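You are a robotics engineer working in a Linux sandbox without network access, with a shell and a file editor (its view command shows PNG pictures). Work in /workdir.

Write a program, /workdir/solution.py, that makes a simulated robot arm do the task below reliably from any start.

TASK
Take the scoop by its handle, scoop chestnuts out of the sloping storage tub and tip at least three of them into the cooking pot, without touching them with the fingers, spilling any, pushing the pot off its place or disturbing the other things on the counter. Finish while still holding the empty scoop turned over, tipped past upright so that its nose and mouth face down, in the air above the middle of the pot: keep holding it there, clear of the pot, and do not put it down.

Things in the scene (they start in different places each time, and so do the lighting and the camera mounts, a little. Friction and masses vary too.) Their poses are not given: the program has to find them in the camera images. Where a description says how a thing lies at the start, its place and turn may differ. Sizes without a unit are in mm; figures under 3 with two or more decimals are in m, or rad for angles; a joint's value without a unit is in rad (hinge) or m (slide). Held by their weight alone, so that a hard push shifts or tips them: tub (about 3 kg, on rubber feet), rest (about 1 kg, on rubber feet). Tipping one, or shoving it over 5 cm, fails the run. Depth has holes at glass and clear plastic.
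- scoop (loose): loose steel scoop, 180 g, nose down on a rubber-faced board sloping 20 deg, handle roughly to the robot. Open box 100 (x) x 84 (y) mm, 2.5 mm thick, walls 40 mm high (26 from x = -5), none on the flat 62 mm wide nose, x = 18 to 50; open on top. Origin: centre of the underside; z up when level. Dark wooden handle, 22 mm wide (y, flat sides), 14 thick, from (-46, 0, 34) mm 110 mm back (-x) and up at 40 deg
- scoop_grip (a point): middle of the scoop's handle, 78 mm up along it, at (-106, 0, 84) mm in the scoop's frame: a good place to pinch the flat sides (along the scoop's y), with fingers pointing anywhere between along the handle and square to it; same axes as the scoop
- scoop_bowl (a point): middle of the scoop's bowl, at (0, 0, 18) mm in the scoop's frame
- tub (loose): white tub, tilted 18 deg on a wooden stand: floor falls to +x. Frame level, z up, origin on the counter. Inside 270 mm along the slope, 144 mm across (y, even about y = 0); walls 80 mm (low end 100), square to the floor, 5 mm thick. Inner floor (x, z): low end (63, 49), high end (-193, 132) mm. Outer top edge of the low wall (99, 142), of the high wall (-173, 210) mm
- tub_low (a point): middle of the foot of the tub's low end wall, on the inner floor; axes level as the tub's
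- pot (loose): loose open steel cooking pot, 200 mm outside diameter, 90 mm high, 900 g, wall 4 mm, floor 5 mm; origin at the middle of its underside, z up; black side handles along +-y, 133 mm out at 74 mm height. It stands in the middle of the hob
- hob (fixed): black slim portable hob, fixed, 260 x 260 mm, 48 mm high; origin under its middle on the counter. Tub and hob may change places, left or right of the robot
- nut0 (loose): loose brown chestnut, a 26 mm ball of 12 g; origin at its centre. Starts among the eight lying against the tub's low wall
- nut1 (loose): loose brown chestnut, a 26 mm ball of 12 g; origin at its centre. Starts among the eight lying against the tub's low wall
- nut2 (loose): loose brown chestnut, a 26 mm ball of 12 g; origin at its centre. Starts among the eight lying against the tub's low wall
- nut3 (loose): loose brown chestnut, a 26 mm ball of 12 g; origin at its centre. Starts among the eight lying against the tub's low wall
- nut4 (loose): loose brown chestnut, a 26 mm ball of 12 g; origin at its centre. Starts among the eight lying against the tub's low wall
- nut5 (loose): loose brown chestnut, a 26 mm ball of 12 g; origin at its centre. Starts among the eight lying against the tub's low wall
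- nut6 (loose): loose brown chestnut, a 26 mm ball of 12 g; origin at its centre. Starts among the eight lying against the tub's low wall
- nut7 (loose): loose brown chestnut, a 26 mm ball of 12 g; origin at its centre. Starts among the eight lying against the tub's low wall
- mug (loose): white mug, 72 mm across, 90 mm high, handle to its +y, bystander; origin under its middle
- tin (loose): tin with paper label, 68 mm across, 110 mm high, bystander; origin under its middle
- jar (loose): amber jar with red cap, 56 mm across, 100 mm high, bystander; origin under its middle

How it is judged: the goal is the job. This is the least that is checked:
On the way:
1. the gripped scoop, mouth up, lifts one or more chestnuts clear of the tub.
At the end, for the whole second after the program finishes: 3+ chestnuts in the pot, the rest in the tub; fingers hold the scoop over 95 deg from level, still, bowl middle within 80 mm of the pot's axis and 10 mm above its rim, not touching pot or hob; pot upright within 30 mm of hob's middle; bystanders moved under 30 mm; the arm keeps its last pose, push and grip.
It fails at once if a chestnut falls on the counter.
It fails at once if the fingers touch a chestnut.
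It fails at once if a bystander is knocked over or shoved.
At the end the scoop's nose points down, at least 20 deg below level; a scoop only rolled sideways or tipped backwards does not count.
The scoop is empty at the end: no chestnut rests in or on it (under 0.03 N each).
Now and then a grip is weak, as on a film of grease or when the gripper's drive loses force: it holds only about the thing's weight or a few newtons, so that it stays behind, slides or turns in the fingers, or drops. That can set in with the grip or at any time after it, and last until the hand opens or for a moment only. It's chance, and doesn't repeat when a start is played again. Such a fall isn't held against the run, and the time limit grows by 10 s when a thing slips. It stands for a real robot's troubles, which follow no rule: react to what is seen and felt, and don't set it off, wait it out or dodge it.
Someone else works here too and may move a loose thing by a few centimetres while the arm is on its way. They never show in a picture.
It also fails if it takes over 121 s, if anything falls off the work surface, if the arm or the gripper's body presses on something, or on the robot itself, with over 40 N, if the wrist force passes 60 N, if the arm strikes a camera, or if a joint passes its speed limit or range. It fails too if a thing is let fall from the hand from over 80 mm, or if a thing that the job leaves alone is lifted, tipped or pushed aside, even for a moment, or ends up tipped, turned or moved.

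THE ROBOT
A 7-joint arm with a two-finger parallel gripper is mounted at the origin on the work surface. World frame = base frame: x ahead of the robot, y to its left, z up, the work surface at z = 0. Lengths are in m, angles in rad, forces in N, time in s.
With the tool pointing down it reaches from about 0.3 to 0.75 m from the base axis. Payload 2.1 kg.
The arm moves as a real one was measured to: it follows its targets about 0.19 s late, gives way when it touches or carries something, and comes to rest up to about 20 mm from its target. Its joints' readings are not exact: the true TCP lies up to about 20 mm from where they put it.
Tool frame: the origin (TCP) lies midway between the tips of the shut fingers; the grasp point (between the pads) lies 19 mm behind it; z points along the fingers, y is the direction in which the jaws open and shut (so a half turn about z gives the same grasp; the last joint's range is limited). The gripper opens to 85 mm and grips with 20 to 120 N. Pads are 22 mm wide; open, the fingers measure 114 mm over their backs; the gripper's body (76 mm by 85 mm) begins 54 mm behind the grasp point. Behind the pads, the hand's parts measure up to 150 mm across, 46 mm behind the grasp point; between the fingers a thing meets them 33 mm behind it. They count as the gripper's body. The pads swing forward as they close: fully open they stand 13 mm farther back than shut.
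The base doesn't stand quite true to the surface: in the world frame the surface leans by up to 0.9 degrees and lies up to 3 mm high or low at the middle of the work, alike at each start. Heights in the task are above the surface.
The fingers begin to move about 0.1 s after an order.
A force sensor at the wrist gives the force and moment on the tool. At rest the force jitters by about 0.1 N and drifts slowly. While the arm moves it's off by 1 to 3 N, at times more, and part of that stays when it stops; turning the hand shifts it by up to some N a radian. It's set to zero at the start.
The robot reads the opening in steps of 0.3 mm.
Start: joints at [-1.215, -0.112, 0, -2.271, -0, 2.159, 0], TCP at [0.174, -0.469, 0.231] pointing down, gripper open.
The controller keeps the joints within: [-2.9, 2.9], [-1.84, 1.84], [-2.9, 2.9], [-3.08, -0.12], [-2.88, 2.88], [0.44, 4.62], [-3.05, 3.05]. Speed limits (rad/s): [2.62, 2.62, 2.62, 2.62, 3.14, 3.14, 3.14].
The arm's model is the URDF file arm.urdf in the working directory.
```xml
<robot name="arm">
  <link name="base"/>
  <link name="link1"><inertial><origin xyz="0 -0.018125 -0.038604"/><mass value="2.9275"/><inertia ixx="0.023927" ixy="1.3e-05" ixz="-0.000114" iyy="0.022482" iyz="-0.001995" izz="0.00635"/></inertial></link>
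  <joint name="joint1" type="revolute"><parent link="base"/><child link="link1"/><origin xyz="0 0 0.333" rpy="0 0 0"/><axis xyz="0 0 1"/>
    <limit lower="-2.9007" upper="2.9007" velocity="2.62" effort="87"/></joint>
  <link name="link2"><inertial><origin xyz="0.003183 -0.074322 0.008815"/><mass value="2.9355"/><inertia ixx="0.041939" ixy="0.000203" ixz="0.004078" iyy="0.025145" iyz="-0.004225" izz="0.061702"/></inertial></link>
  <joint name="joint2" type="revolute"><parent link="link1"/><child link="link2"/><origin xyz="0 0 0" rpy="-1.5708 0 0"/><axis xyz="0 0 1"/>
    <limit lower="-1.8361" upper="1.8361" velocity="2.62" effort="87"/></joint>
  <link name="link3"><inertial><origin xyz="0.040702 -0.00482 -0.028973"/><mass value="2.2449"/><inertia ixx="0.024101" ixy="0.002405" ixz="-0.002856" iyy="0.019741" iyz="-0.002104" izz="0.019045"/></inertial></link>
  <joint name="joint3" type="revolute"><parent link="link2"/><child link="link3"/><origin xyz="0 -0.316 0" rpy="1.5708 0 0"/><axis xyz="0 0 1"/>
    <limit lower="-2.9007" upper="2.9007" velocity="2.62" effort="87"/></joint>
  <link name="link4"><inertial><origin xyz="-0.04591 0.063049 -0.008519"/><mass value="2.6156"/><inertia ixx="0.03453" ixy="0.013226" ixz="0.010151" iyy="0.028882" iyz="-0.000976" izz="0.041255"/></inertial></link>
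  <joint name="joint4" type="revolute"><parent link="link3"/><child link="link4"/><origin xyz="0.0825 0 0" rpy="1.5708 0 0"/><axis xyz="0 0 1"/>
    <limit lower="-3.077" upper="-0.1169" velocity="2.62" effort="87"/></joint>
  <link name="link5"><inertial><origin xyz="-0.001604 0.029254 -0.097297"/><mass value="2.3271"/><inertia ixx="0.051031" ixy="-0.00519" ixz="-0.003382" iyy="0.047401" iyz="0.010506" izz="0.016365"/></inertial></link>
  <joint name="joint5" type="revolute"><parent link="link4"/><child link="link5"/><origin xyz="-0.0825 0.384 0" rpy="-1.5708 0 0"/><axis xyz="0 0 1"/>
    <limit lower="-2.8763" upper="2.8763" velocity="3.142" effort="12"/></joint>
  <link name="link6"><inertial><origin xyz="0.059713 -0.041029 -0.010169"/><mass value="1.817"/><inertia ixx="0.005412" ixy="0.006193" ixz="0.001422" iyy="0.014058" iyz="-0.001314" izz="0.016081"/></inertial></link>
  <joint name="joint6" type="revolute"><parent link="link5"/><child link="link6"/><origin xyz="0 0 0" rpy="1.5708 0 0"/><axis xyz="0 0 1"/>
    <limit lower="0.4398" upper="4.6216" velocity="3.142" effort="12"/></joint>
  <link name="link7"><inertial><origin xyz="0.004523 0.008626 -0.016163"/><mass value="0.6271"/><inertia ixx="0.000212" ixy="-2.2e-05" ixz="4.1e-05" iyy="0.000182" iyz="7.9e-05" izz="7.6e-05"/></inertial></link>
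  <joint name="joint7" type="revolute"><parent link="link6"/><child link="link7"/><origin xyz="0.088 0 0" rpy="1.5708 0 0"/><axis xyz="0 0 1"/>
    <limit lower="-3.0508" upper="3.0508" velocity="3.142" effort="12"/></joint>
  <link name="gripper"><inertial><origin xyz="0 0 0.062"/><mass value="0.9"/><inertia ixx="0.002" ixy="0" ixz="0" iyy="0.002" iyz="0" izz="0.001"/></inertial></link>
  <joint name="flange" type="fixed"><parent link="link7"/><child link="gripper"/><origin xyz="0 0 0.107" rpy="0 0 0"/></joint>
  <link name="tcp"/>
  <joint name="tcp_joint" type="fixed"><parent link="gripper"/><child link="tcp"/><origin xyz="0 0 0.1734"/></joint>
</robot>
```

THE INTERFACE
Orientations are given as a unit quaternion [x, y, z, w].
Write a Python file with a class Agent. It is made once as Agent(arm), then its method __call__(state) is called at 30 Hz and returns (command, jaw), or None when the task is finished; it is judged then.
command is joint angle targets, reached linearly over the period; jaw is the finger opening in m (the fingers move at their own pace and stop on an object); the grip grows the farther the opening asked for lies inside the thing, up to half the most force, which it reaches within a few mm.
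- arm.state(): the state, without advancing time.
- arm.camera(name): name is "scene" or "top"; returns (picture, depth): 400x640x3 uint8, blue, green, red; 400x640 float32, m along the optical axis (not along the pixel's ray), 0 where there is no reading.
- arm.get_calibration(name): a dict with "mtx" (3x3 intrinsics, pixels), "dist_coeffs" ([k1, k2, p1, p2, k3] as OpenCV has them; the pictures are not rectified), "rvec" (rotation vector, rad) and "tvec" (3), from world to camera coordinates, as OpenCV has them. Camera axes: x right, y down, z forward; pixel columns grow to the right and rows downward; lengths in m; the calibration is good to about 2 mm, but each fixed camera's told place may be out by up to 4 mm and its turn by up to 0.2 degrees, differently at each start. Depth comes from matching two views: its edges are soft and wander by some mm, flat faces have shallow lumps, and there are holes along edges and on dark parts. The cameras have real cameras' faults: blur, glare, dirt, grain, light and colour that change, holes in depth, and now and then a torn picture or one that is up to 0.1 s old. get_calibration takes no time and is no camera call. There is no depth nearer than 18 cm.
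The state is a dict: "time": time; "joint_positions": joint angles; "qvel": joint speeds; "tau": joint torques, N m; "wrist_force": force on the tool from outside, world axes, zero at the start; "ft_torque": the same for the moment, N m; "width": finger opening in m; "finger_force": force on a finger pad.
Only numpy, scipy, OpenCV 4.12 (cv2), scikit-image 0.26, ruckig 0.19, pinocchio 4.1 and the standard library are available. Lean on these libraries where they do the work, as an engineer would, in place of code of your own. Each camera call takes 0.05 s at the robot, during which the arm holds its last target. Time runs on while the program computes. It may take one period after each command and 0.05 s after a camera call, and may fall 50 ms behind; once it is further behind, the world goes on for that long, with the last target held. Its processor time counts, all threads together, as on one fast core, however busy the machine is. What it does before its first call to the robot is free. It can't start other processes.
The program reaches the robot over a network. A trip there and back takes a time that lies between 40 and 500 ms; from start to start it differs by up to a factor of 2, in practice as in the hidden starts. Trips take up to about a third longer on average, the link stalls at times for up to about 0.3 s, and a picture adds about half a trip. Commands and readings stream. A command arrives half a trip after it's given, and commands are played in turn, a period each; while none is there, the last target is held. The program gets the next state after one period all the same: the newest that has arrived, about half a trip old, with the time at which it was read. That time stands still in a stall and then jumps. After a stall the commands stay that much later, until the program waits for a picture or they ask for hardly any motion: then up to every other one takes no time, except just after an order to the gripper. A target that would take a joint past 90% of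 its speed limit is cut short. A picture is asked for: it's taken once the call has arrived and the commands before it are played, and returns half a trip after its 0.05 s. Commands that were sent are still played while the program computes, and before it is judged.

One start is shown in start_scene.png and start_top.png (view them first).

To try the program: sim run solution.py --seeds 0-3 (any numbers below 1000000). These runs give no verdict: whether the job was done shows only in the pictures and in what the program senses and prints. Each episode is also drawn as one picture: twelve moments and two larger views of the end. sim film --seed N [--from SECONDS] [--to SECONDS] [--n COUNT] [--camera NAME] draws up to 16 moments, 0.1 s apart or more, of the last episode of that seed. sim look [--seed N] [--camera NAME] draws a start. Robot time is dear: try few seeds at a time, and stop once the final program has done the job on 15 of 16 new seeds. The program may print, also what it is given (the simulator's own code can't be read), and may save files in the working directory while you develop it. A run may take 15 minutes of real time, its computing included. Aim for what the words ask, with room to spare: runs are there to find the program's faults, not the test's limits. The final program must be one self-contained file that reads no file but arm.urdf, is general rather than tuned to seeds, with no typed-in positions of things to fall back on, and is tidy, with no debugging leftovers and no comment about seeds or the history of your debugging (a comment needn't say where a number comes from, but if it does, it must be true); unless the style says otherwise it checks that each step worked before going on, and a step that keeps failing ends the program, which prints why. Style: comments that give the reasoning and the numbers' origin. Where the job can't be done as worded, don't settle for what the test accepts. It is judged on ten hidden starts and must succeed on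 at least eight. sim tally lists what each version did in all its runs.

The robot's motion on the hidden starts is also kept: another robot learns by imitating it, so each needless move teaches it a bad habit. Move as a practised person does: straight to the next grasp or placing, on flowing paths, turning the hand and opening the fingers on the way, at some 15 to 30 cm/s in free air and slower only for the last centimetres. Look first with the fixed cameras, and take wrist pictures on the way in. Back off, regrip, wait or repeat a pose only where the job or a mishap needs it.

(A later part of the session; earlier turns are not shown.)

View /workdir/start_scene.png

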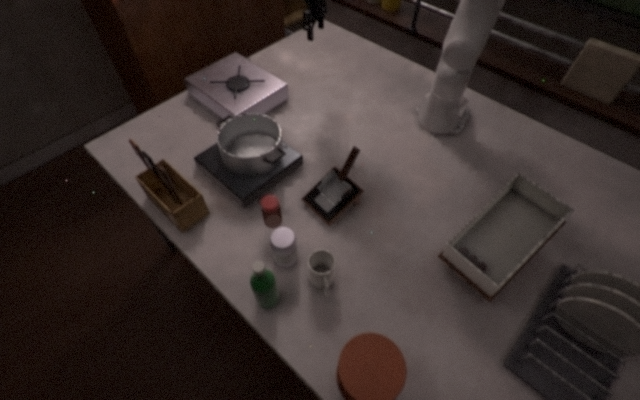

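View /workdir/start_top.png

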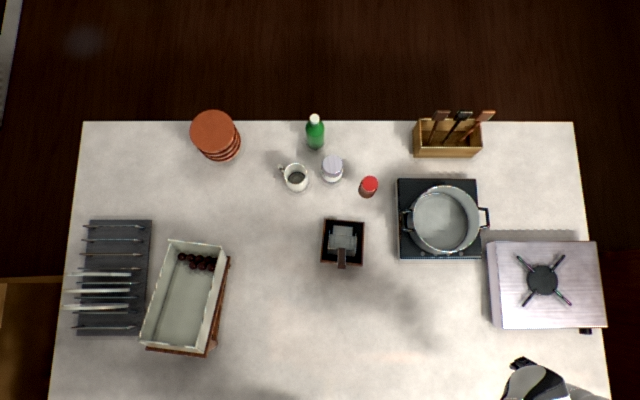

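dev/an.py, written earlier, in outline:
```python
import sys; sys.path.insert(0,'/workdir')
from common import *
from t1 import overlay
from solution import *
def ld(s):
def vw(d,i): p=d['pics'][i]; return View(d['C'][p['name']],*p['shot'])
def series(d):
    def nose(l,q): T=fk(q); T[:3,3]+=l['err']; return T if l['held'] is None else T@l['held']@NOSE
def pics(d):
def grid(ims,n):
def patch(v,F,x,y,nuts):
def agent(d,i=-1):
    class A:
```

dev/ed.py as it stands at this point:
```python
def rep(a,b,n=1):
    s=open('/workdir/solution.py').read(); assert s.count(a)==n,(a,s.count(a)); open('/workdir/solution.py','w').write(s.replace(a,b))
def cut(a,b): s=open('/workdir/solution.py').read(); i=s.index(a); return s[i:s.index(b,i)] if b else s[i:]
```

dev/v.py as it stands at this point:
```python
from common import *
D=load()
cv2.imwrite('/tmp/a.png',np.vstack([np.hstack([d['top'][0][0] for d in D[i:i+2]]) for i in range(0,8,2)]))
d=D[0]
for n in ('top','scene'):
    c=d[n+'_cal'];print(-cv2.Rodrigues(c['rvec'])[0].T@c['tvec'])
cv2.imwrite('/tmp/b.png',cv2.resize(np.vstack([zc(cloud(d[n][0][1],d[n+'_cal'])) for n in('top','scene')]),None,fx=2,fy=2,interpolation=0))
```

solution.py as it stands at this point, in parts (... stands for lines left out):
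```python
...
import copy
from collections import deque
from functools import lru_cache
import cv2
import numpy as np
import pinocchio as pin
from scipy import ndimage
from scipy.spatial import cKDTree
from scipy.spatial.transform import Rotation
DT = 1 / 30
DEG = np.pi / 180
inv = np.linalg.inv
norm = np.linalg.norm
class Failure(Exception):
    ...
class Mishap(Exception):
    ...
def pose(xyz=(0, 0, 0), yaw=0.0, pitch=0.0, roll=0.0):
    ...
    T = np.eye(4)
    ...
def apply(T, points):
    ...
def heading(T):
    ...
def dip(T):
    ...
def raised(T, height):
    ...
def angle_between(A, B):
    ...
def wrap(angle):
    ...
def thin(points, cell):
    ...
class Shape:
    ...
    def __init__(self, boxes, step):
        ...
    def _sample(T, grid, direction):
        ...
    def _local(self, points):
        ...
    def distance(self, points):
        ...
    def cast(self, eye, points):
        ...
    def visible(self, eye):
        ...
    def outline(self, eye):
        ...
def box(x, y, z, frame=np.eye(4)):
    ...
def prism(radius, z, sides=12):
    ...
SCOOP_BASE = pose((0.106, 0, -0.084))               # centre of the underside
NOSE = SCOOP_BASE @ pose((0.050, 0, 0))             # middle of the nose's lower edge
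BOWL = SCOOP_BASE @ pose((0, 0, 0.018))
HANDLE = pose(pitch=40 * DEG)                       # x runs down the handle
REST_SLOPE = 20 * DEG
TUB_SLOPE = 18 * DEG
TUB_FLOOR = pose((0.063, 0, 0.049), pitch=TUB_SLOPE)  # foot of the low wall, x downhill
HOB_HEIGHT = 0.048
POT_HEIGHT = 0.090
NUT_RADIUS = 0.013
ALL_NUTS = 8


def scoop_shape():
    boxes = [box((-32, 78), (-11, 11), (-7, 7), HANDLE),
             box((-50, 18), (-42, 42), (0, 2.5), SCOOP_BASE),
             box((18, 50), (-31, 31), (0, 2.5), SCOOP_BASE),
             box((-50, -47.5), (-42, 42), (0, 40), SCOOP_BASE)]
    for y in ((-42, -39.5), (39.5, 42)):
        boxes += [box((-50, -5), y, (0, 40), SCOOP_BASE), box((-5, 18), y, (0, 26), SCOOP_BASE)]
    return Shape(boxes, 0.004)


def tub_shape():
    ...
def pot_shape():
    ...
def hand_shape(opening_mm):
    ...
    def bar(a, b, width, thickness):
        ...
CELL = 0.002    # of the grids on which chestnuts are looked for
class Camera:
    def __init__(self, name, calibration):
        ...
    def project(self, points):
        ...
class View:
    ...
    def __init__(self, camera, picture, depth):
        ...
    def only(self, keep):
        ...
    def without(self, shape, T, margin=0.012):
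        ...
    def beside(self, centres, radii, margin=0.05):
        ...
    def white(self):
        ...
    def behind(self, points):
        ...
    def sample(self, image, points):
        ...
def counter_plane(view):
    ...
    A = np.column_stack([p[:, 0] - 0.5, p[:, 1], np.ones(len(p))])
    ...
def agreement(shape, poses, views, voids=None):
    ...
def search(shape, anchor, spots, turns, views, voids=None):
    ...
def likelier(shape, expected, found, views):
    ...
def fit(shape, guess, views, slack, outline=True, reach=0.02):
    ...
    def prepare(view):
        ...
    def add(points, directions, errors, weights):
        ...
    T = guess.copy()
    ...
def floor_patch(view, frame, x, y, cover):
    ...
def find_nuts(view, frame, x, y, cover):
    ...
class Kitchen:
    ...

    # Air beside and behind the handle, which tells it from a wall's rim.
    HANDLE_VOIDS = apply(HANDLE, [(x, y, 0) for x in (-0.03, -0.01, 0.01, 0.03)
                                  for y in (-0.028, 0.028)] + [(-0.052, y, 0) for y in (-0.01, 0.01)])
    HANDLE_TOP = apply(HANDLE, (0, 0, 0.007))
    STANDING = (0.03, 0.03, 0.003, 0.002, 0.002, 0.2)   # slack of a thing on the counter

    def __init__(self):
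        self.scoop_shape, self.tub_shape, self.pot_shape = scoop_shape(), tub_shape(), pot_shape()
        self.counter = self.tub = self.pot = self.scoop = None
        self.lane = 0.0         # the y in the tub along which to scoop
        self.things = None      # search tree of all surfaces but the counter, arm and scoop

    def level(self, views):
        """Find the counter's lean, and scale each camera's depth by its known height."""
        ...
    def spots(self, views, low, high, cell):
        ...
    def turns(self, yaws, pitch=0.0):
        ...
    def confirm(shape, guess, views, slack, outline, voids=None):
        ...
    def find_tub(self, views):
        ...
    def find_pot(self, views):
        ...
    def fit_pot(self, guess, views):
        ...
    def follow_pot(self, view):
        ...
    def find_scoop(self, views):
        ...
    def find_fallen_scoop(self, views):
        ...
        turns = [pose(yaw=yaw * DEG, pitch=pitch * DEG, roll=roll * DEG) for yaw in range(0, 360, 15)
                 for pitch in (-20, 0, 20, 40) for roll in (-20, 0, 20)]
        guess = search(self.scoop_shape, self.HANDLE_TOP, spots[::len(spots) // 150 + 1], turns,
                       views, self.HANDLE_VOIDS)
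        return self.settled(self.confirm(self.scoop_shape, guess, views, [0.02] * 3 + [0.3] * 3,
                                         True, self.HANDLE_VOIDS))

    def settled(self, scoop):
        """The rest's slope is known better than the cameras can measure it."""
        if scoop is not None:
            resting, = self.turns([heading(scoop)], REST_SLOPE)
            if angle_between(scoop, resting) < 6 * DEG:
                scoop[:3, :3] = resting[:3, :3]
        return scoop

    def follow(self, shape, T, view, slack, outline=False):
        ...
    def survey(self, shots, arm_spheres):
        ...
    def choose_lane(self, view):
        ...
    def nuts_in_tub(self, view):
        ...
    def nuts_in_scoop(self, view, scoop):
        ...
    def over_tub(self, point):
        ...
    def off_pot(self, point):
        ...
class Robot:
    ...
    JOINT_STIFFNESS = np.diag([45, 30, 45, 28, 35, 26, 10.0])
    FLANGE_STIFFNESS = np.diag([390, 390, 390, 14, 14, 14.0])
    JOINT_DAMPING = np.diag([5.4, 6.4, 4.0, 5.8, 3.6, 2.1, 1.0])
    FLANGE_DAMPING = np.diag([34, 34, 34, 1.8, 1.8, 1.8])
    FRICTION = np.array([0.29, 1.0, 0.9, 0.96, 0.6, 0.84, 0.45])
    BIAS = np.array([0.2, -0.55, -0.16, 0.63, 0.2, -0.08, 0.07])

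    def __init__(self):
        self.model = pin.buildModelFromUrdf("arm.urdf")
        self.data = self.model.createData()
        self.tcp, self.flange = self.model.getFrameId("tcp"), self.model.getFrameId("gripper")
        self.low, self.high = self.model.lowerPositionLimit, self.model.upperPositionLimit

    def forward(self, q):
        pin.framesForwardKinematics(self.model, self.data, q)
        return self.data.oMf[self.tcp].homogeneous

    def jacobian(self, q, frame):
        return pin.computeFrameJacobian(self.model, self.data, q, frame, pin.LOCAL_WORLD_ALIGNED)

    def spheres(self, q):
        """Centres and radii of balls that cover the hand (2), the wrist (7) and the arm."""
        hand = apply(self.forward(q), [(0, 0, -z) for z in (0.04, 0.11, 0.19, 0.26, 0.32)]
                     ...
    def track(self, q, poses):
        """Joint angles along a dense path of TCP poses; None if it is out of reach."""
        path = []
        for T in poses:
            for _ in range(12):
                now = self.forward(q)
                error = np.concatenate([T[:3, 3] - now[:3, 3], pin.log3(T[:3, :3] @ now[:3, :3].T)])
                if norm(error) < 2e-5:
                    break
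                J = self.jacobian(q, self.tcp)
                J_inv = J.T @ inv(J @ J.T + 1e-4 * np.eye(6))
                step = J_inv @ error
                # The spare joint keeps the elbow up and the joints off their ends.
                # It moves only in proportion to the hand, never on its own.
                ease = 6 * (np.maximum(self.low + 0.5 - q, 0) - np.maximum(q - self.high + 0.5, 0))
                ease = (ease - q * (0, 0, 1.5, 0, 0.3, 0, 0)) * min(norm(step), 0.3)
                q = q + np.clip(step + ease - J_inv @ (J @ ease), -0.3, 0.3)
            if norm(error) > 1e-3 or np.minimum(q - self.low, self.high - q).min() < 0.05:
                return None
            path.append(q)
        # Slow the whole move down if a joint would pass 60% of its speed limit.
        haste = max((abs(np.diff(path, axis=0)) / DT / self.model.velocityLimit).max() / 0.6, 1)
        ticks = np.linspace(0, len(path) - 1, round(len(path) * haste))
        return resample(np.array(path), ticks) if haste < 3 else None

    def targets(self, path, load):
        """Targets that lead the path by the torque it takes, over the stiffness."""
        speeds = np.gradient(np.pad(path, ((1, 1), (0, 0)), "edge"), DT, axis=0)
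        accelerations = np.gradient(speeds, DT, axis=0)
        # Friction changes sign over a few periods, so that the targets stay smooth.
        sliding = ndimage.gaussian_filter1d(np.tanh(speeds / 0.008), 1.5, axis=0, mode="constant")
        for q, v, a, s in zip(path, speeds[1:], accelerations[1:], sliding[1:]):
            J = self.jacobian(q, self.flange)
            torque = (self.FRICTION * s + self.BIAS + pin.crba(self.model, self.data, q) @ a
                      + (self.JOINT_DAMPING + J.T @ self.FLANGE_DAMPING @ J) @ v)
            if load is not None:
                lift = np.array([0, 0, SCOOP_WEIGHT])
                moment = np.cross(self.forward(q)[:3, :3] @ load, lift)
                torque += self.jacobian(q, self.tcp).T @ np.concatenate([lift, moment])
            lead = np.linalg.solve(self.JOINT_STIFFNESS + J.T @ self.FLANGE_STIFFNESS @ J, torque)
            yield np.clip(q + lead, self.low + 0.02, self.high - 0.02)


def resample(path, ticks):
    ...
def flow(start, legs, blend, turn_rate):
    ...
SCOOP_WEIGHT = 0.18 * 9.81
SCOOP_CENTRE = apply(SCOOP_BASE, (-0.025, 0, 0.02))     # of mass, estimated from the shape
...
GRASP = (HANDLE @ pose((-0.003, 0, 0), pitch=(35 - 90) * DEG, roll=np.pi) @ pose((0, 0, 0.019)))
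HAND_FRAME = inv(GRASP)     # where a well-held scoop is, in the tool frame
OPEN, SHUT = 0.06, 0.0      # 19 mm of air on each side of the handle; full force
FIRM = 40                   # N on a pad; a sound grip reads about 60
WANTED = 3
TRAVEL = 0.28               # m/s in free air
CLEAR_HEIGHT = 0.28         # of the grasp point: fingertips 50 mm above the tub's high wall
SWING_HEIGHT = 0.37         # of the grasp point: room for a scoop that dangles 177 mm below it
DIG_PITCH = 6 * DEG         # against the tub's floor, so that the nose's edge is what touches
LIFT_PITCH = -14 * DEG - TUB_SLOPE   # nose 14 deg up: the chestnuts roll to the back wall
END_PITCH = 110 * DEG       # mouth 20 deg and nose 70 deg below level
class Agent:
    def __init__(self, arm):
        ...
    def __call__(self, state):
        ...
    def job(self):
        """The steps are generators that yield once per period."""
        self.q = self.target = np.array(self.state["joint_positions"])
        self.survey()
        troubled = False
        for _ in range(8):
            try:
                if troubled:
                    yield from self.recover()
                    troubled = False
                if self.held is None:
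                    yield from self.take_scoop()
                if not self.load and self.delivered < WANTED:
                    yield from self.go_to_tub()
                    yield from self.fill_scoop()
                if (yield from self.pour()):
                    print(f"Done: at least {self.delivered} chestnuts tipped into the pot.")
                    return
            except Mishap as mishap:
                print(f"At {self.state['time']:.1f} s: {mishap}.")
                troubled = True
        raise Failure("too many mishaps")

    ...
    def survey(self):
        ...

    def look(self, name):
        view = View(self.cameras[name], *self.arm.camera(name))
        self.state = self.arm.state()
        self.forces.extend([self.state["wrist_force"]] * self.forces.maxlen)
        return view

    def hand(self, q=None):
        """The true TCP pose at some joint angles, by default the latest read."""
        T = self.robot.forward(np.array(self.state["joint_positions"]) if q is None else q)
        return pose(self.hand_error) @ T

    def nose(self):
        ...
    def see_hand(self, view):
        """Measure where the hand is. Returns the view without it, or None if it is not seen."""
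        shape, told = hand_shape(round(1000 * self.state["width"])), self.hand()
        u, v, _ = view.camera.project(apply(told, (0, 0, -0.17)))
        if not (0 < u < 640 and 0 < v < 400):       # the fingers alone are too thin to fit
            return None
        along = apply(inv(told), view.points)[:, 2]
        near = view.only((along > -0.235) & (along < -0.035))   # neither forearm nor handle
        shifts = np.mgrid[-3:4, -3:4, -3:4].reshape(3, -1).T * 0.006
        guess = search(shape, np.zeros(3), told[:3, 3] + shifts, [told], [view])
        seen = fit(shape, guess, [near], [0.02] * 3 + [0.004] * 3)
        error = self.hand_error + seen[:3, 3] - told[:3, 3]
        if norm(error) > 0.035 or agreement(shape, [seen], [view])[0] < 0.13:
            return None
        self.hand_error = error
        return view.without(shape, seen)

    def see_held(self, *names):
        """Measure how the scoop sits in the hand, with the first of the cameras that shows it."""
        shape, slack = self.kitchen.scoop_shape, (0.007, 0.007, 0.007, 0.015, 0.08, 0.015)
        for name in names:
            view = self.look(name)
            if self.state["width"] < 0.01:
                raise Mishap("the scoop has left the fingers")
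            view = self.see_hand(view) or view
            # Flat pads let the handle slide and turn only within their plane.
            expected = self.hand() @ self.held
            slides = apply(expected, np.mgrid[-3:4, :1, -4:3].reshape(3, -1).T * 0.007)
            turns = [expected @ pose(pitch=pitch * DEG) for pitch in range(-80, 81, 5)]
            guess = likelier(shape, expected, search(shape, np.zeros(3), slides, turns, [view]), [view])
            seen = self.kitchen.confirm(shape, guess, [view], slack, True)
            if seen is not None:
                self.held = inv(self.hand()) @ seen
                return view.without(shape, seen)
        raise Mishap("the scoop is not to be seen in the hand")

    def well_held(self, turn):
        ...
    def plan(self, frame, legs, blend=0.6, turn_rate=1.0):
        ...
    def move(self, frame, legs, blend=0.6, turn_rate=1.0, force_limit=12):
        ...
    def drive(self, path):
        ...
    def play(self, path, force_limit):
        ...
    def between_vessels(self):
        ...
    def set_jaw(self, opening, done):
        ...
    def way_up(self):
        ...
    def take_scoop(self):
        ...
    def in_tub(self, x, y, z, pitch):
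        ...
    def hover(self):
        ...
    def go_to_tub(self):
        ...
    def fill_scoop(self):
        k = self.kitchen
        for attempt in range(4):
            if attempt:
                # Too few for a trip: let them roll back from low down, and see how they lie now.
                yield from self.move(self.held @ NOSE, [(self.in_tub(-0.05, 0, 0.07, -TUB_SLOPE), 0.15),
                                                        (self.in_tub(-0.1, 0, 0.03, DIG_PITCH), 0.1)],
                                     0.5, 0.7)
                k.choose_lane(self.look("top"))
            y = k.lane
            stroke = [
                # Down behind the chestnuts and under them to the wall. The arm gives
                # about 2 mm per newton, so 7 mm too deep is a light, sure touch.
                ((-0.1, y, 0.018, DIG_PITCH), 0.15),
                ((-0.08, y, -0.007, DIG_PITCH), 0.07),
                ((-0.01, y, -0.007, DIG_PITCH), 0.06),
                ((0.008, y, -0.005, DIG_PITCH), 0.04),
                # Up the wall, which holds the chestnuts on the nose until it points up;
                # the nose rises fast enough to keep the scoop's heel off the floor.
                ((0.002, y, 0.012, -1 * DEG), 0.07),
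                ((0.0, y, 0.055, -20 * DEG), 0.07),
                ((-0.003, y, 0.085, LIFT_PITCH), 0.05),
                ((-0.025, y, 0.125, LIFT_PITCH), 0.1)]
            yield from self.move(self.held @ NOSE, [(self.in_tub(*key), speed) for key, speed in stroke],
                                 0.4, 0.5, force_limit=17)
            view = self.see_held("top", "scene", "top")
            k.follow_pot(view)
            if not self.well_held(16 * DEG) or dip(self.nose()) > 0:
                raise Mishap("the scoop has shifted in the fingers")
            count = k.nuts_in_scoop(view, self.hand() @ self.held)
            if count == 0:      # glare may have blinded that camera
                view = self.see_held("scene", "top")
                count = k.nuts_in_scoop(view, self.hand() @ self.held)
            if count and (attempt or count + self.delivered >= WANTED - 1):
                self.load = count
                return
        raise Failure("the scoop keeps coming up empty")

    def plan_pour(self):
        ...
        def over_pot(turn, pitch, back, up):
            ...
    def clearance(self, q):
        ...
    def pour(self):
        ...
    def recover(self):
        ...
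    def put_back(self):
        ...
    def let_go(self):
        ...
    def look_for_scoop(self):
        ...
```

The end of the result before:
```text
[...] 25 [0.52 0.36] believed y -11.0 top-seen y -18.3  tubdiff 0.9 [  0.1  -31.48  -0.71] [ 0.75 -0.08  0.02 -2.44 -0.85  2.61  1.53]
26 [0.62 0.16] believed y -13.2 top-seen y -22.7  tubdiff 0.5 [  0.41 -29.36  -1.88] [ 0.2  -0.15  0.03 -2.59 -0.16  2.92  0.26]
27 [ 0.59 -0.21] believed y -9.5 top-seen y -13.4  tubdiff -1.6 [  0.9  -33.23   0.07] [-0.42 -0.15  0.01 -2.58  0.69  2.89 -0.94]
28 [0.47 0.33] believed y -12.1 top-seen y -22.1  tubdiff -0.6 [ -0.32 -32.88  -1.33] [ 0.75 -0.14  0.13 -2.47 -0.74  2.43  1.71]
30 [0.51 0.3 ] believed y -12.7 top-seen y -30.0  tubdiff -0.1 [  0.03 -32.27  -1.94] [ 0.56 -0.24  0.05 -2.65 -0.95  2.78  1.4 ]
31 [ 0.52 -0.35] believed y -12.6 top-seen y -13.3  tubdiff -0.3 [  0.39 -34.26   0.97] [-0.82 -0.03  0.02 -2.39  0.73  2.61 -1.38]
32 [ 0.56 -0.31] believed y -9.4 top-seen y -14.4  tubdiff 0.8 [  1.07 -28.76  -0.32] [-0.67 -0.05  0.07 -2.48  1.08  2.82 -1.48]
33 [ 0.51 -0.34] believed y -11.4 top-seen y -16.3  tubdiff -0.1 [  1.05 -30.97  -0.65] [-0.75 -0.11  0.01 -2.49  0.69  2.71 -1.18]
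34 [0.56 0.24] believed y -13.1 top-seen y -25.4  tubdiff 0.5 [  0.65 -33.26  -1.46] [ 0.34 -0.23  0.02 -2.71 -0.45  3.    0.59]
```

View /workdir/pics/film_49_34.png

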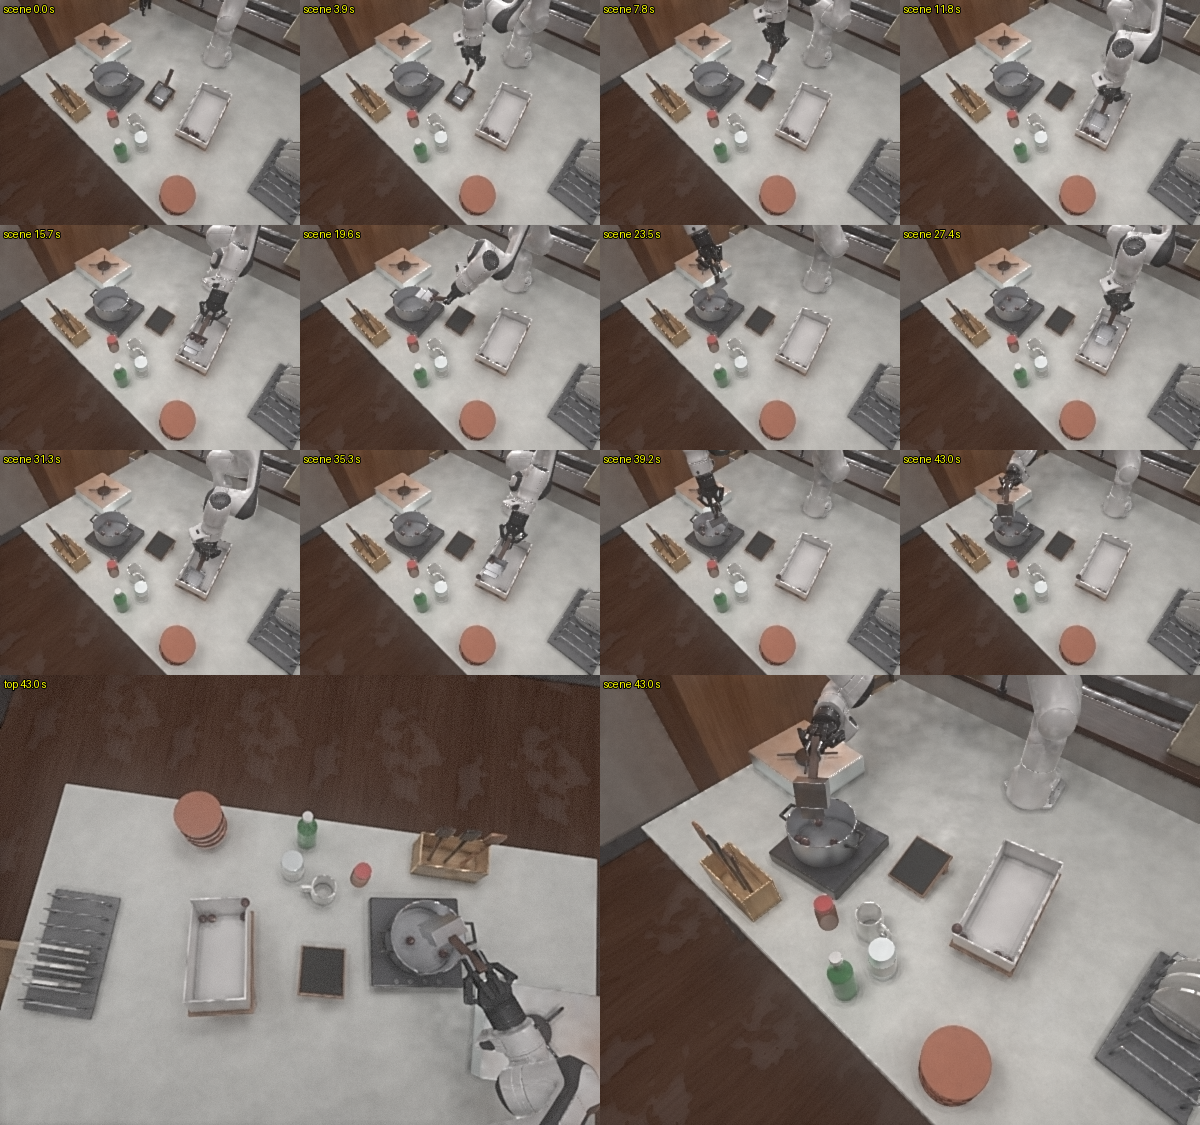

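```bash
cd /workdir; export OMP_NUM_THREADS=1 OPENBLAS_NUM_THREADS=1; cat > dev/cal.py <<'E'
from an import *
R=Robot(); obs=[]
for s in [int(f[15:-4]) for f in glob.glob('/workdir/data/s*.pkl')]:
    if s<3 or s in(24,32): continue
    d=ld(s); Q=np.array([l['st']['joint_positions'] for l in d['log']])
    for i,p in enumerate(d['pics']):
        if i<2: continue
        H=[T for j,b,T in d['fits'] if j==i and len(b)==26]; S=[T for j,b,T in d['fits'] if j==i and len(b)==8]
        q=p['st']['joint_positions']; F=fk(q); c=d['C'][p['name']]
        u,v,_=c.project(apply(F,(0,0,-.17)))
        plays=[]
        for w in (.002,.005,.015):
            x=Q[0].copy()
            for y in list(Q[:p['i']])+[q]: x=np.clip(x,y-w,y+w)
            plays.append((x-q)/w)
        obs.append(dict(s=s,cam=p['name'],q=q,F=F,H=H[-1] if H and 0<v<400 else None,S=S[-1] if S and d['log'][p['i']-1]['held'] is not None else None,pl=plays,tau=p['st']['tau'],J=R.jacobian(q,R.tcp).copy(),eye=c.eye))
pickle.dump(obs,open('/tmp/obs.pkl','wb'))
E
cat > dev/cal2.py <<'E'
from an import *
obs=pickle.load(open('/tmp/obs.pkl','rb')); runs=sorted({o['s'] for o in obs}); np.set_printoptions(precision=1)
def go(use,pl=1,sel=runs):
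    A=[];y=[];W=[];K=[]
    for o in obs:
        if o['s'] not in sel: continue
        B=np.hstack([np.eye(7)*use[0],np.diag(o['pl'][pl])*use[1],np.diag(o['tau']/[20,20,20,20,2,2,2])*use[2]]); J=o['J']; F=o['F']
        def rows(pt):
            C=np.zeros((3,3*len(runs))); k=runs.index(o['s']); C[:,3*k:3*k+3]=np.eye(3); ray=(pt-o['eye'])/norm(pt-o['eye'])
            return np.hstack([(J[:3]-pin.skew(pt-F[:3,3])@J[3:])@B,ray[:,None],np.zeros((3,1)),C])
        if o['H'] is not None:
            c=(0,0,-.12); A.append(rows(apply(F,c))); y+=list(apply(o['H'],c)-apply(F,c)); W+=[1/2]*3;K+=[0]*3
        if o['S'] is not None:
            n=(F@HAND_FRAME@BOWL)[:3,3]; r=F[:3,1][None]@rows(n); r[0,22]=r[0,21]; r[0,21]=0; A.append(r); y.append(F[:3,1]@((o['S']@BOWL)[:3,3]-n)); W.append(1/2);K.append(1)
    A=np.vstack(A);y=np.array(y)*1e3;W=np.array(W);K=np.array(K); P=np.diag(np.r_[np.full(23,1/8),np.full(3*len(runs),1/3)]); w=W
    for it in range(5):
        x=np.linalg.lstsq(np.vstack([A*w[:,None],P]),np.r_[y*w,np.zeros(len(P))],rcond=None)[0]; r=A@x-y; w=W/np.sqrt(1+(r/4)**2)
    print(use,pl,'rms hand %.2f bowl %.2f max %.1f'%(r[K==0].std(),np.sqrt((r[K==1]**2).mean()),abs(r[K==1]).max()),x[:7],x[7:14],x[14:21],x[21:23],x[23:].reshape(-1,3).std(0))
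for u in[(0,0,0),(1,0,0),(0,1,0),(1,0,1),(1,1,1)]: go(u)
for p in range(3): go((1,1,0),p)
go((1,1,0),1,runs[::2]);go((1,1,0),1,runs[1::2])
E
python dev/cal.py; python dev/cal2.py
```

```text
(0, 0, 0) 1 rms hand 2.91 bowl 5.80 max 19.3 [-0. -0. -0. -0. -0. -0. -0.] [-0. -0. -0. -0. -0. -0. -0.] [-0. -0. -0. -0. -0. -0. -0.] [ -0.5 -14.4] [2.4 3.6 0.9]
(1, 0, 0) 1 rms hand 1.59 bowl 2.49 max 9.0 [  5.9   3.7   0.2  -4.1  23.  -13.    3.4] [ 0. -0. -0.  0. -0. -0.  0.] [ 0.  0.  0.  0. -0. -0. -0.] [-1.4 -1.9] [2.4 2.5 0.8]
(0, 1, 0) 1 rms hand 2.84 bowl 5.64 max 16.9 [-0. -0. -0. -0. -0. -0. -0.] [  1.7  -1.2  -0.6  -0.1   1.4  -4.5 -10.4] [ 0. -0. -0.  0.  0.  0. -0.] [  0.2 -12.6] [2.5 3.5 0.9]
(1, 0, 1) 1 rms hand 1.24 bowl 2.35 max 8.6 [ 0.8 -5.6  5.8 -1.7 25.2 -7.2  4.7] [-0.  0.  0. -0. -0. -0.  0.] [-1.9 -4.1  0.2 -2.8 -9.7 -9.5 -0.1] [-1.8 -2.3] [2.4 2.2 0.7]
(1, 1, 1) 1 rms hand 1.24 bowl 2.29 max 8.8 [ 0.8 -5.2  5.9 -2.5 25.3 -8.4  5.3] [-0.1 -0.1  0.   0.  -0.4 -0.8 -7.5] [ -1.7  -4.2   0.3  -1.4 -10.4  -9.5   0.1] [-1.8 -2.4] [2.4 2.2 0.7]
(1, 1, 0) 0 rms hand 1.54 bowl 2.41 max 9.1 [  5.7   4.2   0.4  -2.8  23.7 -13.3   4.8] [ 0.7 -0.8  0.1 -0.5  1.  -0.8 -4.8] [-0.  0.  0.  0. -0. -0.  0.] [-1. -1.] [2.4 2.6 0.8]
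(1, 1, 0) 1 rms hand 1.54 bowl 2.41 max 8.8 [  5.8   4.1   0.3  -2.8  23.8 -13.4   5. ] [ 0.7 -0.8  0.4 -0.6  1.3 -0.6 -4.1] [-0.  0.  0. -0.  0. -0.  0.] [-1. -1.] [2.4 2.6 0.8]
(1, 1, 0) 2 rms hand 1.54 bowl 2.40 max 8.8 [  5.8   4.1   0.3  -2.6  23.9 -13.8   4.7] [ 0.6 -0.9  0.3 -0.7  1.6 -0.3 -2.8] [-0. -0.  0.  0. -0.  0.  0.] [-1.  -0.8] [2.4 2.6 0.8]
(1, 1, 0) 1 rms hand 1.52 bowl 2.53 max 9.3 [  4.8   3.4   1.3  -4.1  24.4 -11.2   5.5] [ 0.5 -0.5 -0.5  0.4  3.5 -0.2 -4. ] [ 0.  0.  0.  0. -0. -0. -0.] [-0.8 -0.4] [1.4 1.5 0.8]
(1, 1, 0) 1 rms hand 1.49 bowl 2.05 max 6.3 [  6.    3.9   0.2  -2.3  22.8 -13.5   3.6] [ 1.3 -1.3  1.6 -1.6 -1.  -0.8 -0.7] [ 0.  0.  0.  0.  0. -0. -0.] [-1.2 -1.4] [2.  2.  0.6]
```

```bash
cd /workdir; export OMP_NUM_THREADS=1 OPENBLAS_NUM_THREADS=1; sed -i "s/o\['tau'\]/pin.computeGeneralizedGravity(R.model,R.data,o['q'])/; s/^obs=/R=Robot();obs=/; /^for u in/,\$d" dev/cal2.py; echo "go((1,0,1));go((1,0,1),1,runs[::2]);go((1,0,1),1,runs[1::2])" >> dev/cal2.py; python dev/cal2.py
cd dev; python - <<'E'
from ed import *
rep("J_inv = J.T @ inv(J @ J.T + 1e-4 * np.eye(6))","J_inv = self.READINESS @ J.T @ inv(J @ self.READINESS @ J.T + 1e-4 * np.eye(6))")
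rep("q * (0, 0, 1.5, 0, 0.3, 0, 0)","q * self.CENTRING")
rep('''
    def __init__(self):
        self.model =''','''    READINESS = np.diag([1, 1, 1, 1, 1, 1, 1.0])
    CENTRING = np.array([0, 0, 1.5, 0, 0.3, 0, 0])

    def __init__(self):
        self.model =''')
rep('''                # the nose rises fast enough to keep the scoop's heel off the floor.
                ((0.002, y, 0.012, -1 * DEG), 0.07),
                ((0.0, y, 0.055, -20 * DEG), 0.07),
                ((-0.003, y, 0.085, LIFT_PITCH), 0.05),
                ((-0.025, y, 0.125, LIFT_PITCH), 0.1)]''','''                # the nose rises fast enough to keep the scoop's heel off the floor. It also
                # makes for the middle, where a chestnut beside it falls through the gap to
                # the side wall instead of riding up that wall and over the rim.
                ((0.002, y, 0.012, -1 * DEG), 0.07),
                ((0.0, 0, 0.055, -20 * DEG), 0.07),
                ((-0.003, 0, 0.085, LIFT_PITCH), 0.05),
                ((-0.025, 0, 0.125, LIFT_PITCH), 0.1)]''')
E
cat > kin.py <<'E'
from an import *
d=ld(34); a=agent(d); k=a.kitchen; q0=d['pics'][0]['st']['joint_positions']; a.clearance=lambda q:1
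lay=[]
for s in list(range(3,29))+list(range(30,35)):
    e=ld(s); lay.append((e['log'][0]['tub'],e['log'][0]['pot'],[T for j,b,T in e['fits'] if len(b)==8][0]))
def sim(L):
    k.tub,k.pot,k.scoop=L; a.q=q0; a.held=None; a.load=0; a.hand_error=np.zeros(3); P=[]; a.state=dict(width=.022,finger_force=60,joint_positions=q0)
    def play(p,f): P.append(p); a.q=p[-1]; yield
    def sj(*x): yield; return True
    a.play=play; a.set_jaw=sj; a.look=lambda n:1; a.see_hand=lambda v:1; a.see_held=lambda *n,**kw:1; k.follow=lambda s,T,*x:T; k.follow_pot=lambda v:0; k.nuts_in_scoop=lambda *x:4
    try:
        for g in(a.take_scoop(),a.go_to_tub(),a.fill_scoop()): list(g)
        P.append(a.plan_pour())
    except Failure as e: return len(P)
    return P
rng=np.random.default_rng(1)
def pert(T): X=pose(yaw=rng.uniform(-8,8)*DEG)@T; X[:3,3]=T[:3,3]+[*rng.uniform(-.03,.03,2),0]; return X
LL=[[pert(T) for T in l] for l in lay*3]
def ev():
    r=[sim(l) for l in LL]; ok=[x for x in r if not isinstance(x,int)]
    v=np.array([[abs(np.diff(p,axis=0)).max()*30 for p in P] for P in ok]); tr=np.array([[abs(np.diff(p,axis=0)).sum() for p in P] for P in ok])
    print('fail',[(x,l[0][:2,3],round(heading(l[0])/DEG)) for x,l in zip(r,LL) if isinstance(x,int)],'vmax',v.max(0),'v90',np.percentile(v,90,axis=0),'travel',tr.mean(0),'q4min %.2f'%min(p[:,3].min() for P in ok for p in P))
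if len(sys.argv)>1:
  for w,c3,c5 in[(1,1.5,.3),(1,.5,.3),(1,.5,.6),(1,1,1),(.3,1.5,.3),(.3,.5,.3),(.3,1,1),(.3,.2,0),(1,0,0)]:
    Robot.READINESS=np.diag([1,1,1,1,w,1,1.]); Robot.CENTRING=np.array([0,0,c3,0,c5,0,0]); print(w,c3,c5,end=' '); ev()
else: ev()
E
cd ..; python dev/kin.py 1
```

```text
(1, 0, 1) 1 rms hand 1.25 bowl 2.35 max 8.8 [ 0.7 -5.   5.9 -3.8 25.  -5.7  5. ] [-0. -0. -0.  0.  0.  0.  0.] [ -0.   -4.4   0.8  -0.7 -12.1 -12.   -0.5] [-2.  -2.8] [2.4 2.2 0.7]
(1, 0, 1) 1 rms hand 1.24 bowl 2.54 max 8.8 [ 1.3 -6.4  5.2 -3.3 26.3 -6.2  4.8] [ 0. -0.  0. -0.  0.  0. -0.] [  0.   -4.8  -0.2  -1.8 -12.7  -9.3  -0.3] [-1.4 -1.7] [1.3 1.4 0.6]
(1, 0, 1) 1 rms hand 1.24 bowl 1.98 max 5.6 [ 1.6 -2.   5.1 -5.5 21.4 -5.5  2.9] [-0.  0.  0. -0.  0. -0. -0.] [  0.   -3.3   1.2   1.2  -7.2 -13.3  -0.3] [-2.8 -3.7] [2.  1.6 0.5]
1 1.5 0.3 fail [] vmax [0.59 0.36 1.59 1.4  1.19] v90 [0.54 0.33 1.28 1.29 1.  ] travel [ 3.09  0.57  3.25  5.39 11.46] q4min -2.96
1 0.5 0.3 fail [] vmax [0.59 0.37 1.61 1.38 1.38] v90 [0.54 0.35 1.26 1.26 1.01] travel [ 3.13  0.54  3.29  5.44 11.5 ] q4min -2.98
1 0.5 0.6 fail [] vmax [0.59 0.37 1.61 1.38 1.43] v90 [0.54 0.35 1.26 1.26 1.01] travel [ 3.13  0.54  3.28  5.45 11.55] q4min -2.98
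1 1 1 fail [] vmax [0.59 0.36 1.59 1.38 1.13] v90 [0.54 0.35 1.27 1.25 0.99] travel [ 3.1   0.56  3.26  5.43 11.6 ] q4min -2.97
0.3 1.5 0.3 fail [] vmax [0.61 0.36 1.6  1.34 1.15] v90 [0.55 0.34 1.28 1.21 0.98] travel [ 3.06  0.56  3.22  5.6  12.  ] q4min -2.97
0.3 0.5 0.3 fail [] vmax [0.59 0.36 1.6  1.33 1.57] v90 [0.54 0.35 1.27 1.2  1.01] travel [ 3.09  0.53  3.24  5.67 12.22] q4min -2.98
0.3 1 1 fail [] vmax [0.61 0.36 1.61 1.43 1.52] v90 [0.55 0.34 1.27 1.25 1.2 ] travel [ 3.07  0.54  3.21  5.71 12.89] q4min -2.98
0.3 0.2 0 fail [(4, array([0.43, 0.26]), 10), (4, array([0.48, 0.26]), 20)] vmax [0.59 0.36 1.6  1.33 1.55] v90 [0.54 0.35 1.25 1.16 1.07] travel [ 3.13  0.54  3.31  5.76 11.98] q4min -2.95
1 0 0 fail [(4, array([0.43, 0.26]), 10), (4, array([0.45, 0.25]), 11), (4, array([0.45, 0.33]), 17), (4, array([0.48, 0.26]), 20)] vmax [0.6  0.37 1.61 1.38 1.6 ] v90 [0.56 0.35 1.31 1.27 1.15] travel [ 3.2   0.55  3.44  5.82 11.63] q4min -2.89
```

```bash
cd /workdir/dev; export OMP_NUM_THREADS=1 OPENBLAS_NUM_THREADS=1; python - <<'E'
from ed import *
rep("J_inv = self.READINESS @ J.T @ inv(J @ self.READINESS @ J.T + 1e-4 * np.eye(6))","J_inv = J.T @ inv(J @ J.T + 1e-4 * np.eye(6))")
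rep("q * self.CENTRING","q * (0, 0, 1.5, 0, 0.3, 0, 0)")
rep(cut("    READINESS","\n    def __init__"),'''    # True minus read joint angles: an offset, and a sag per N m of gravity torque.
    # From a regression on where the cameras see the hand and the held scoop.
    OFFSET = np.array([0.7, -5.0, 5.9, -3.8, 25.0, -5.7, 5.0]) / 1000
    SAG = np.array([0, -0.22, 0, -0.035, -6.0, -6.0, 0]) / 1000
''')
rep('''    def jacobian(''','''    def reading_error(self, q):
        return self.OFFSET + self.SAG * pin.computeGeneralizedGravity(self.model, self.data, q)

    def jacobian(''')
rep("np.clip(q + lead,","np.clip(q + lead - self.reading_error(q),")
rep('''self.q = self.target = np.array(self.state["joint_positions"])''','''self.q = self.joints()''')
rep(cut("    def hand(self","    def nose"),'''    def joints(self):
        read = np.array(self.state["joint_positions"])
        return read + self.robot.reading_error(read)

    def hand(self, q=None):
        """The TCP's pose as the cameras would see it, by default at the latest reading."""
        return pose(self.hand_error) @ self.robot.forward(self.joints() if q is None else q)

''')
rep("((-0.003, 0, 0.085, LIFT_PITCH), 0.05)","((-0.003, 0, 0.085, -29 * DEG), 0.05)")
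rep('''def scoop_shape():
    boxes = [box((-32, 78), (-11, 11), (-7, 7), HANDLE),
             box((-50, 18), (-42, 42), (0, 2.5), SCOOP_BASE),
             box((18, 50), (-31, 31), (0, 2.5), SCOOP_BASE),
''','''def scoop_shape():
    """Handle, nose, floor, back wall and side walls."""
    boxes = [box((-32, 78), (-11, 11), (-7, 7), HANDLE),
             box((18, 50), (-31, 31), (0, 2.5), SCOOP_BASE),
             box((-50, 18), (-42, 42), (0, 2.5), SCOOP_BASE),
''')
rep(cut("            # Flat pads let","            if seen is not None:"),'''            seen = self.kitchen.find_held_scoop(view, self.hand() @ self.held)
''')
rep('''        shape, slack = self.kitchen.scoop_shape, (0.007, 0.007, 0.007, 0.015, 0.08, 0.015)
''','')
rep('''                return view.without(shape, seen)
        raise''','''                return view.without(self.kitchen.scoop_shape, seen)
        raise''')
rep('''    def settled(''','''    def find_held_scoop(self, view, expected):
        """The scoop in the hand, where flat pads let it slide and turn only in their plane."""
        # With the nose up there may be chestnuts in the bowl, which are not its floor.
        parts = self.scoop_ends if dip(expected) < 0 else self.scoop_shape
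        slides = apply(expected, np.mgrid[-3:4, :1, -4:2].reshape(3, -1).T * 0.007)
        turns = [expected @ pose(pitch=pitch * DEG) for pitch in range(-80, 81, 5)]
        guess = likelier(parts, expected, search(parts, np.zeros(3), slides, turns, [view]), [view])
        if dip(guess) < 5 * DEG:
            x, y, z = apply(inv(guess @ SCOOP_BASE), view.points).T
            view = view.only((x < -0.05) | (x > 0.018) | (abs(y) > 0.042) | (z < 0.008))
        slack = (0.005, 0.005, 0.005, 0.015, 0.08, 0.015)
        return self.confirm(self.scoop_shape, guess, [view], slack, True)

    def settled(''')
rep('''        self.counter = self.tub =''','''        self.scoop_ends = Shape(self.scoop_shape.boxes[:2], 0.004)     # handle and nose
        self.counter = self.tub =''')
E
cat > t10.py <<'E'
from an import *
ims=[]
for s in sys.argv[1:]:
    d=ld(s); a=agent(d); k=a.kitchen; o=[]; a.hand_error=np.zeros(3); a.held=HAND_FRAME
    for i,p in enumerate(d['pics']):
        if i<2: continue
        v=vw(d,i); a.state=p['st']
        if d['log'][p['i']-1]['held'] is None: a.see_hand(v); a.held=HAND_FRAME; continue
        a.look=lambda n:v
        try: w=a.see_held(0)
        except Mishap: o.append('NONE'); continue
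        D=GRASP@a.held; T=a.hand()@a.held; o.append(p['name'][0]+str(np.r_[D[:3,3]*1e3,dip(D)/DEG].round().astype(int))+'%.2f'%agreement(k.scoop_shape,[T],[v])[0])
        if dip(T)<0:
            A=(T@SCOOP_BASE@pose((0,0,.0025)),(-.05,.05),(-.044,.044)); im=cv2.resize(patch(v,*A,find_nuts(v,*A,(k.scoop_shape,T))),None,fx=.7,fy=.7); cv2.putText(im,s+p['name'][0],(2,14),0,.5,(0,0,255),2); ims.append(im)
    print(s,*o)
cv2.imwrite('/tmp/a.png',grid(ims,7))
E
cd ..; python dev/t10.py $(seq 3 28) 30 31 33 34
```

View /tmp/a.png

```text
3 s[ 4  1  0 -2]0.59 t[ 6 -2 -1  1]0.62
4 s[-1 -4  1 -1]0.72 t[ 3 -1  1  2]0.47 t[-5  0  2  1]0.68
5 s[ 4 -2  0  0]0.84 s[ 2  0 -3 -1]0.60 NONE t[-3  3  0  2]0.66
6 s[ 0 -2  4 -1]0.72 t[4 0 5 3]0.57 t[-2 -1  5  1]0.67
7 s[2 0 2 0]0.69 t[ 2 -1  3  2]0.40
8 s[ 4  0 -1 -3]0.74 t[ 5  0 -4 -1]0.43 t[ 1  0  1 -1]0.62
9 s[ 1  0  3 -1]0.76 t[ 0  2  1 -2]0.46 t[-2  0  2  0]0.69
10 s[ 6  0  0 -3]0.69 t[ 7  1 -5 -2]0.44 t[4 1 3 1]0.66 s[4 0 1 1]0.51 t[ 1  0 -1 -1]0.76
11 s[ 0 -2 -3 -2]0.66 t[ 0 -2 -1 -1]0.50 s[ 4 -1 -2 -1]0.48 t[-1  1 -2  0]0.72
12 s[8 1 9 0]0.55 t[ 7 -3  4  1]0.62
13 s[ 2 -1  0 -2]0.60 NONE t[-4  2  2 -1]0.75
14 s[ 8  1  0 -2]0.60 t[ 7 -4 -1 -3]0.59
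15 s[ 3  0 -1 -2]0.80 NONE t[ 1 -2 -3 -1]0.74
16 s[ 0  0  3 -1]0.56 t[4 1 0 0]0.56 t[-3  0 -2  1]0.75
17 s[ 0 -3  3  0]0.71 t[ 1  1 -3 -2]0.47
18 s[ 2  4 -3 -1]0.66 s[-1  5 -4 -1]0.48 NONE
19 s[ 3  2  2 -2]0.63 t[ 7 -1  3 -1]0.44 t[-1  2  3 -1]0.68
20 s[4 1 3 0]0.57 t[ 4 -3 -1 -1]0.46
21 s[-2 -4  5  0]0.78 t[ 2  1  0 -1]0.46 NONE s[-6  1  3  1]0.50 s[-4 -1  5  2]0.68 t[ 0  2 -1 -1]0.58 t[-4  0  3  2]0.72
22 s[ 3  2  1 -1]0.65 t[ 0 -2 -1 -2]0.52 s[ 0  1 -5 -3]0.40 t[-3  3 -1 -1]0.76
23 s[ 0 -3  1 -1]0.70 t[ 3 -3 -2  9]0.49 s[-2 -5 -1  8]0.45 s[ 1 -1 -1 10]0.76 t[ 2 -1 -6  8]0.50 t[-2  0 -1 12]0.59
24 s[ 6  2  3 -1]0.57 t[3 1 2 0]0.56 t[ 0  2 -1  0]0.77
25 s[  7   0 -15  -1]0.76 s[ 1 -1  2  0]0.72 t[2 0 4 2]0.63 t[-3  3  0  2]0.61
26 s[ 2 -3 -2 -3]0.72 t[ 5  1 -2 -1]0.62 t[ 2  2 -2  2]0.69
27 s[ 1 -1  0  0]0.49 t[ 2 -4 -1  0]0.37 t[-2  1  0  1]0.69
28 s[ 1 -1  1 -1]0.78 t[ 7 -2  0  0]0.52 t[-2  0  1  1]0.67
30 s[ 0 -1  1  0]0.73 t[2 2 4 2]0.54 s[ 0 -2  1  0]0.51 s[1 2 1 2]0.84 t[ 1 -1  3  2]0.58 t[-3  0  2  2]0.73
31 s[ 8  2  0 -3]0.55 s[ 9  2 -3 -3]0.62 s[ 8  1  1 -2]0.52 s[ 7  0  4 -1]0.62 NONE t[1 3 2 0]0.64
33 s[-2  1  0 -2]0.54 NONE s[-4 -1  3 -1]0.63 s[ 1  1  1 -2]0.50 t[-4  2  0  0]0.69
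34 s[ 1  1  1 -1]0.71 t[2 0 1 0]0.56 s[0 0 5 2]0.40 NONE s[-2  2  3  2]0.51 s[2 2 3 1]0.72 t[6 1 1 0]0.70 t[-6  1  2  0]0.75
```

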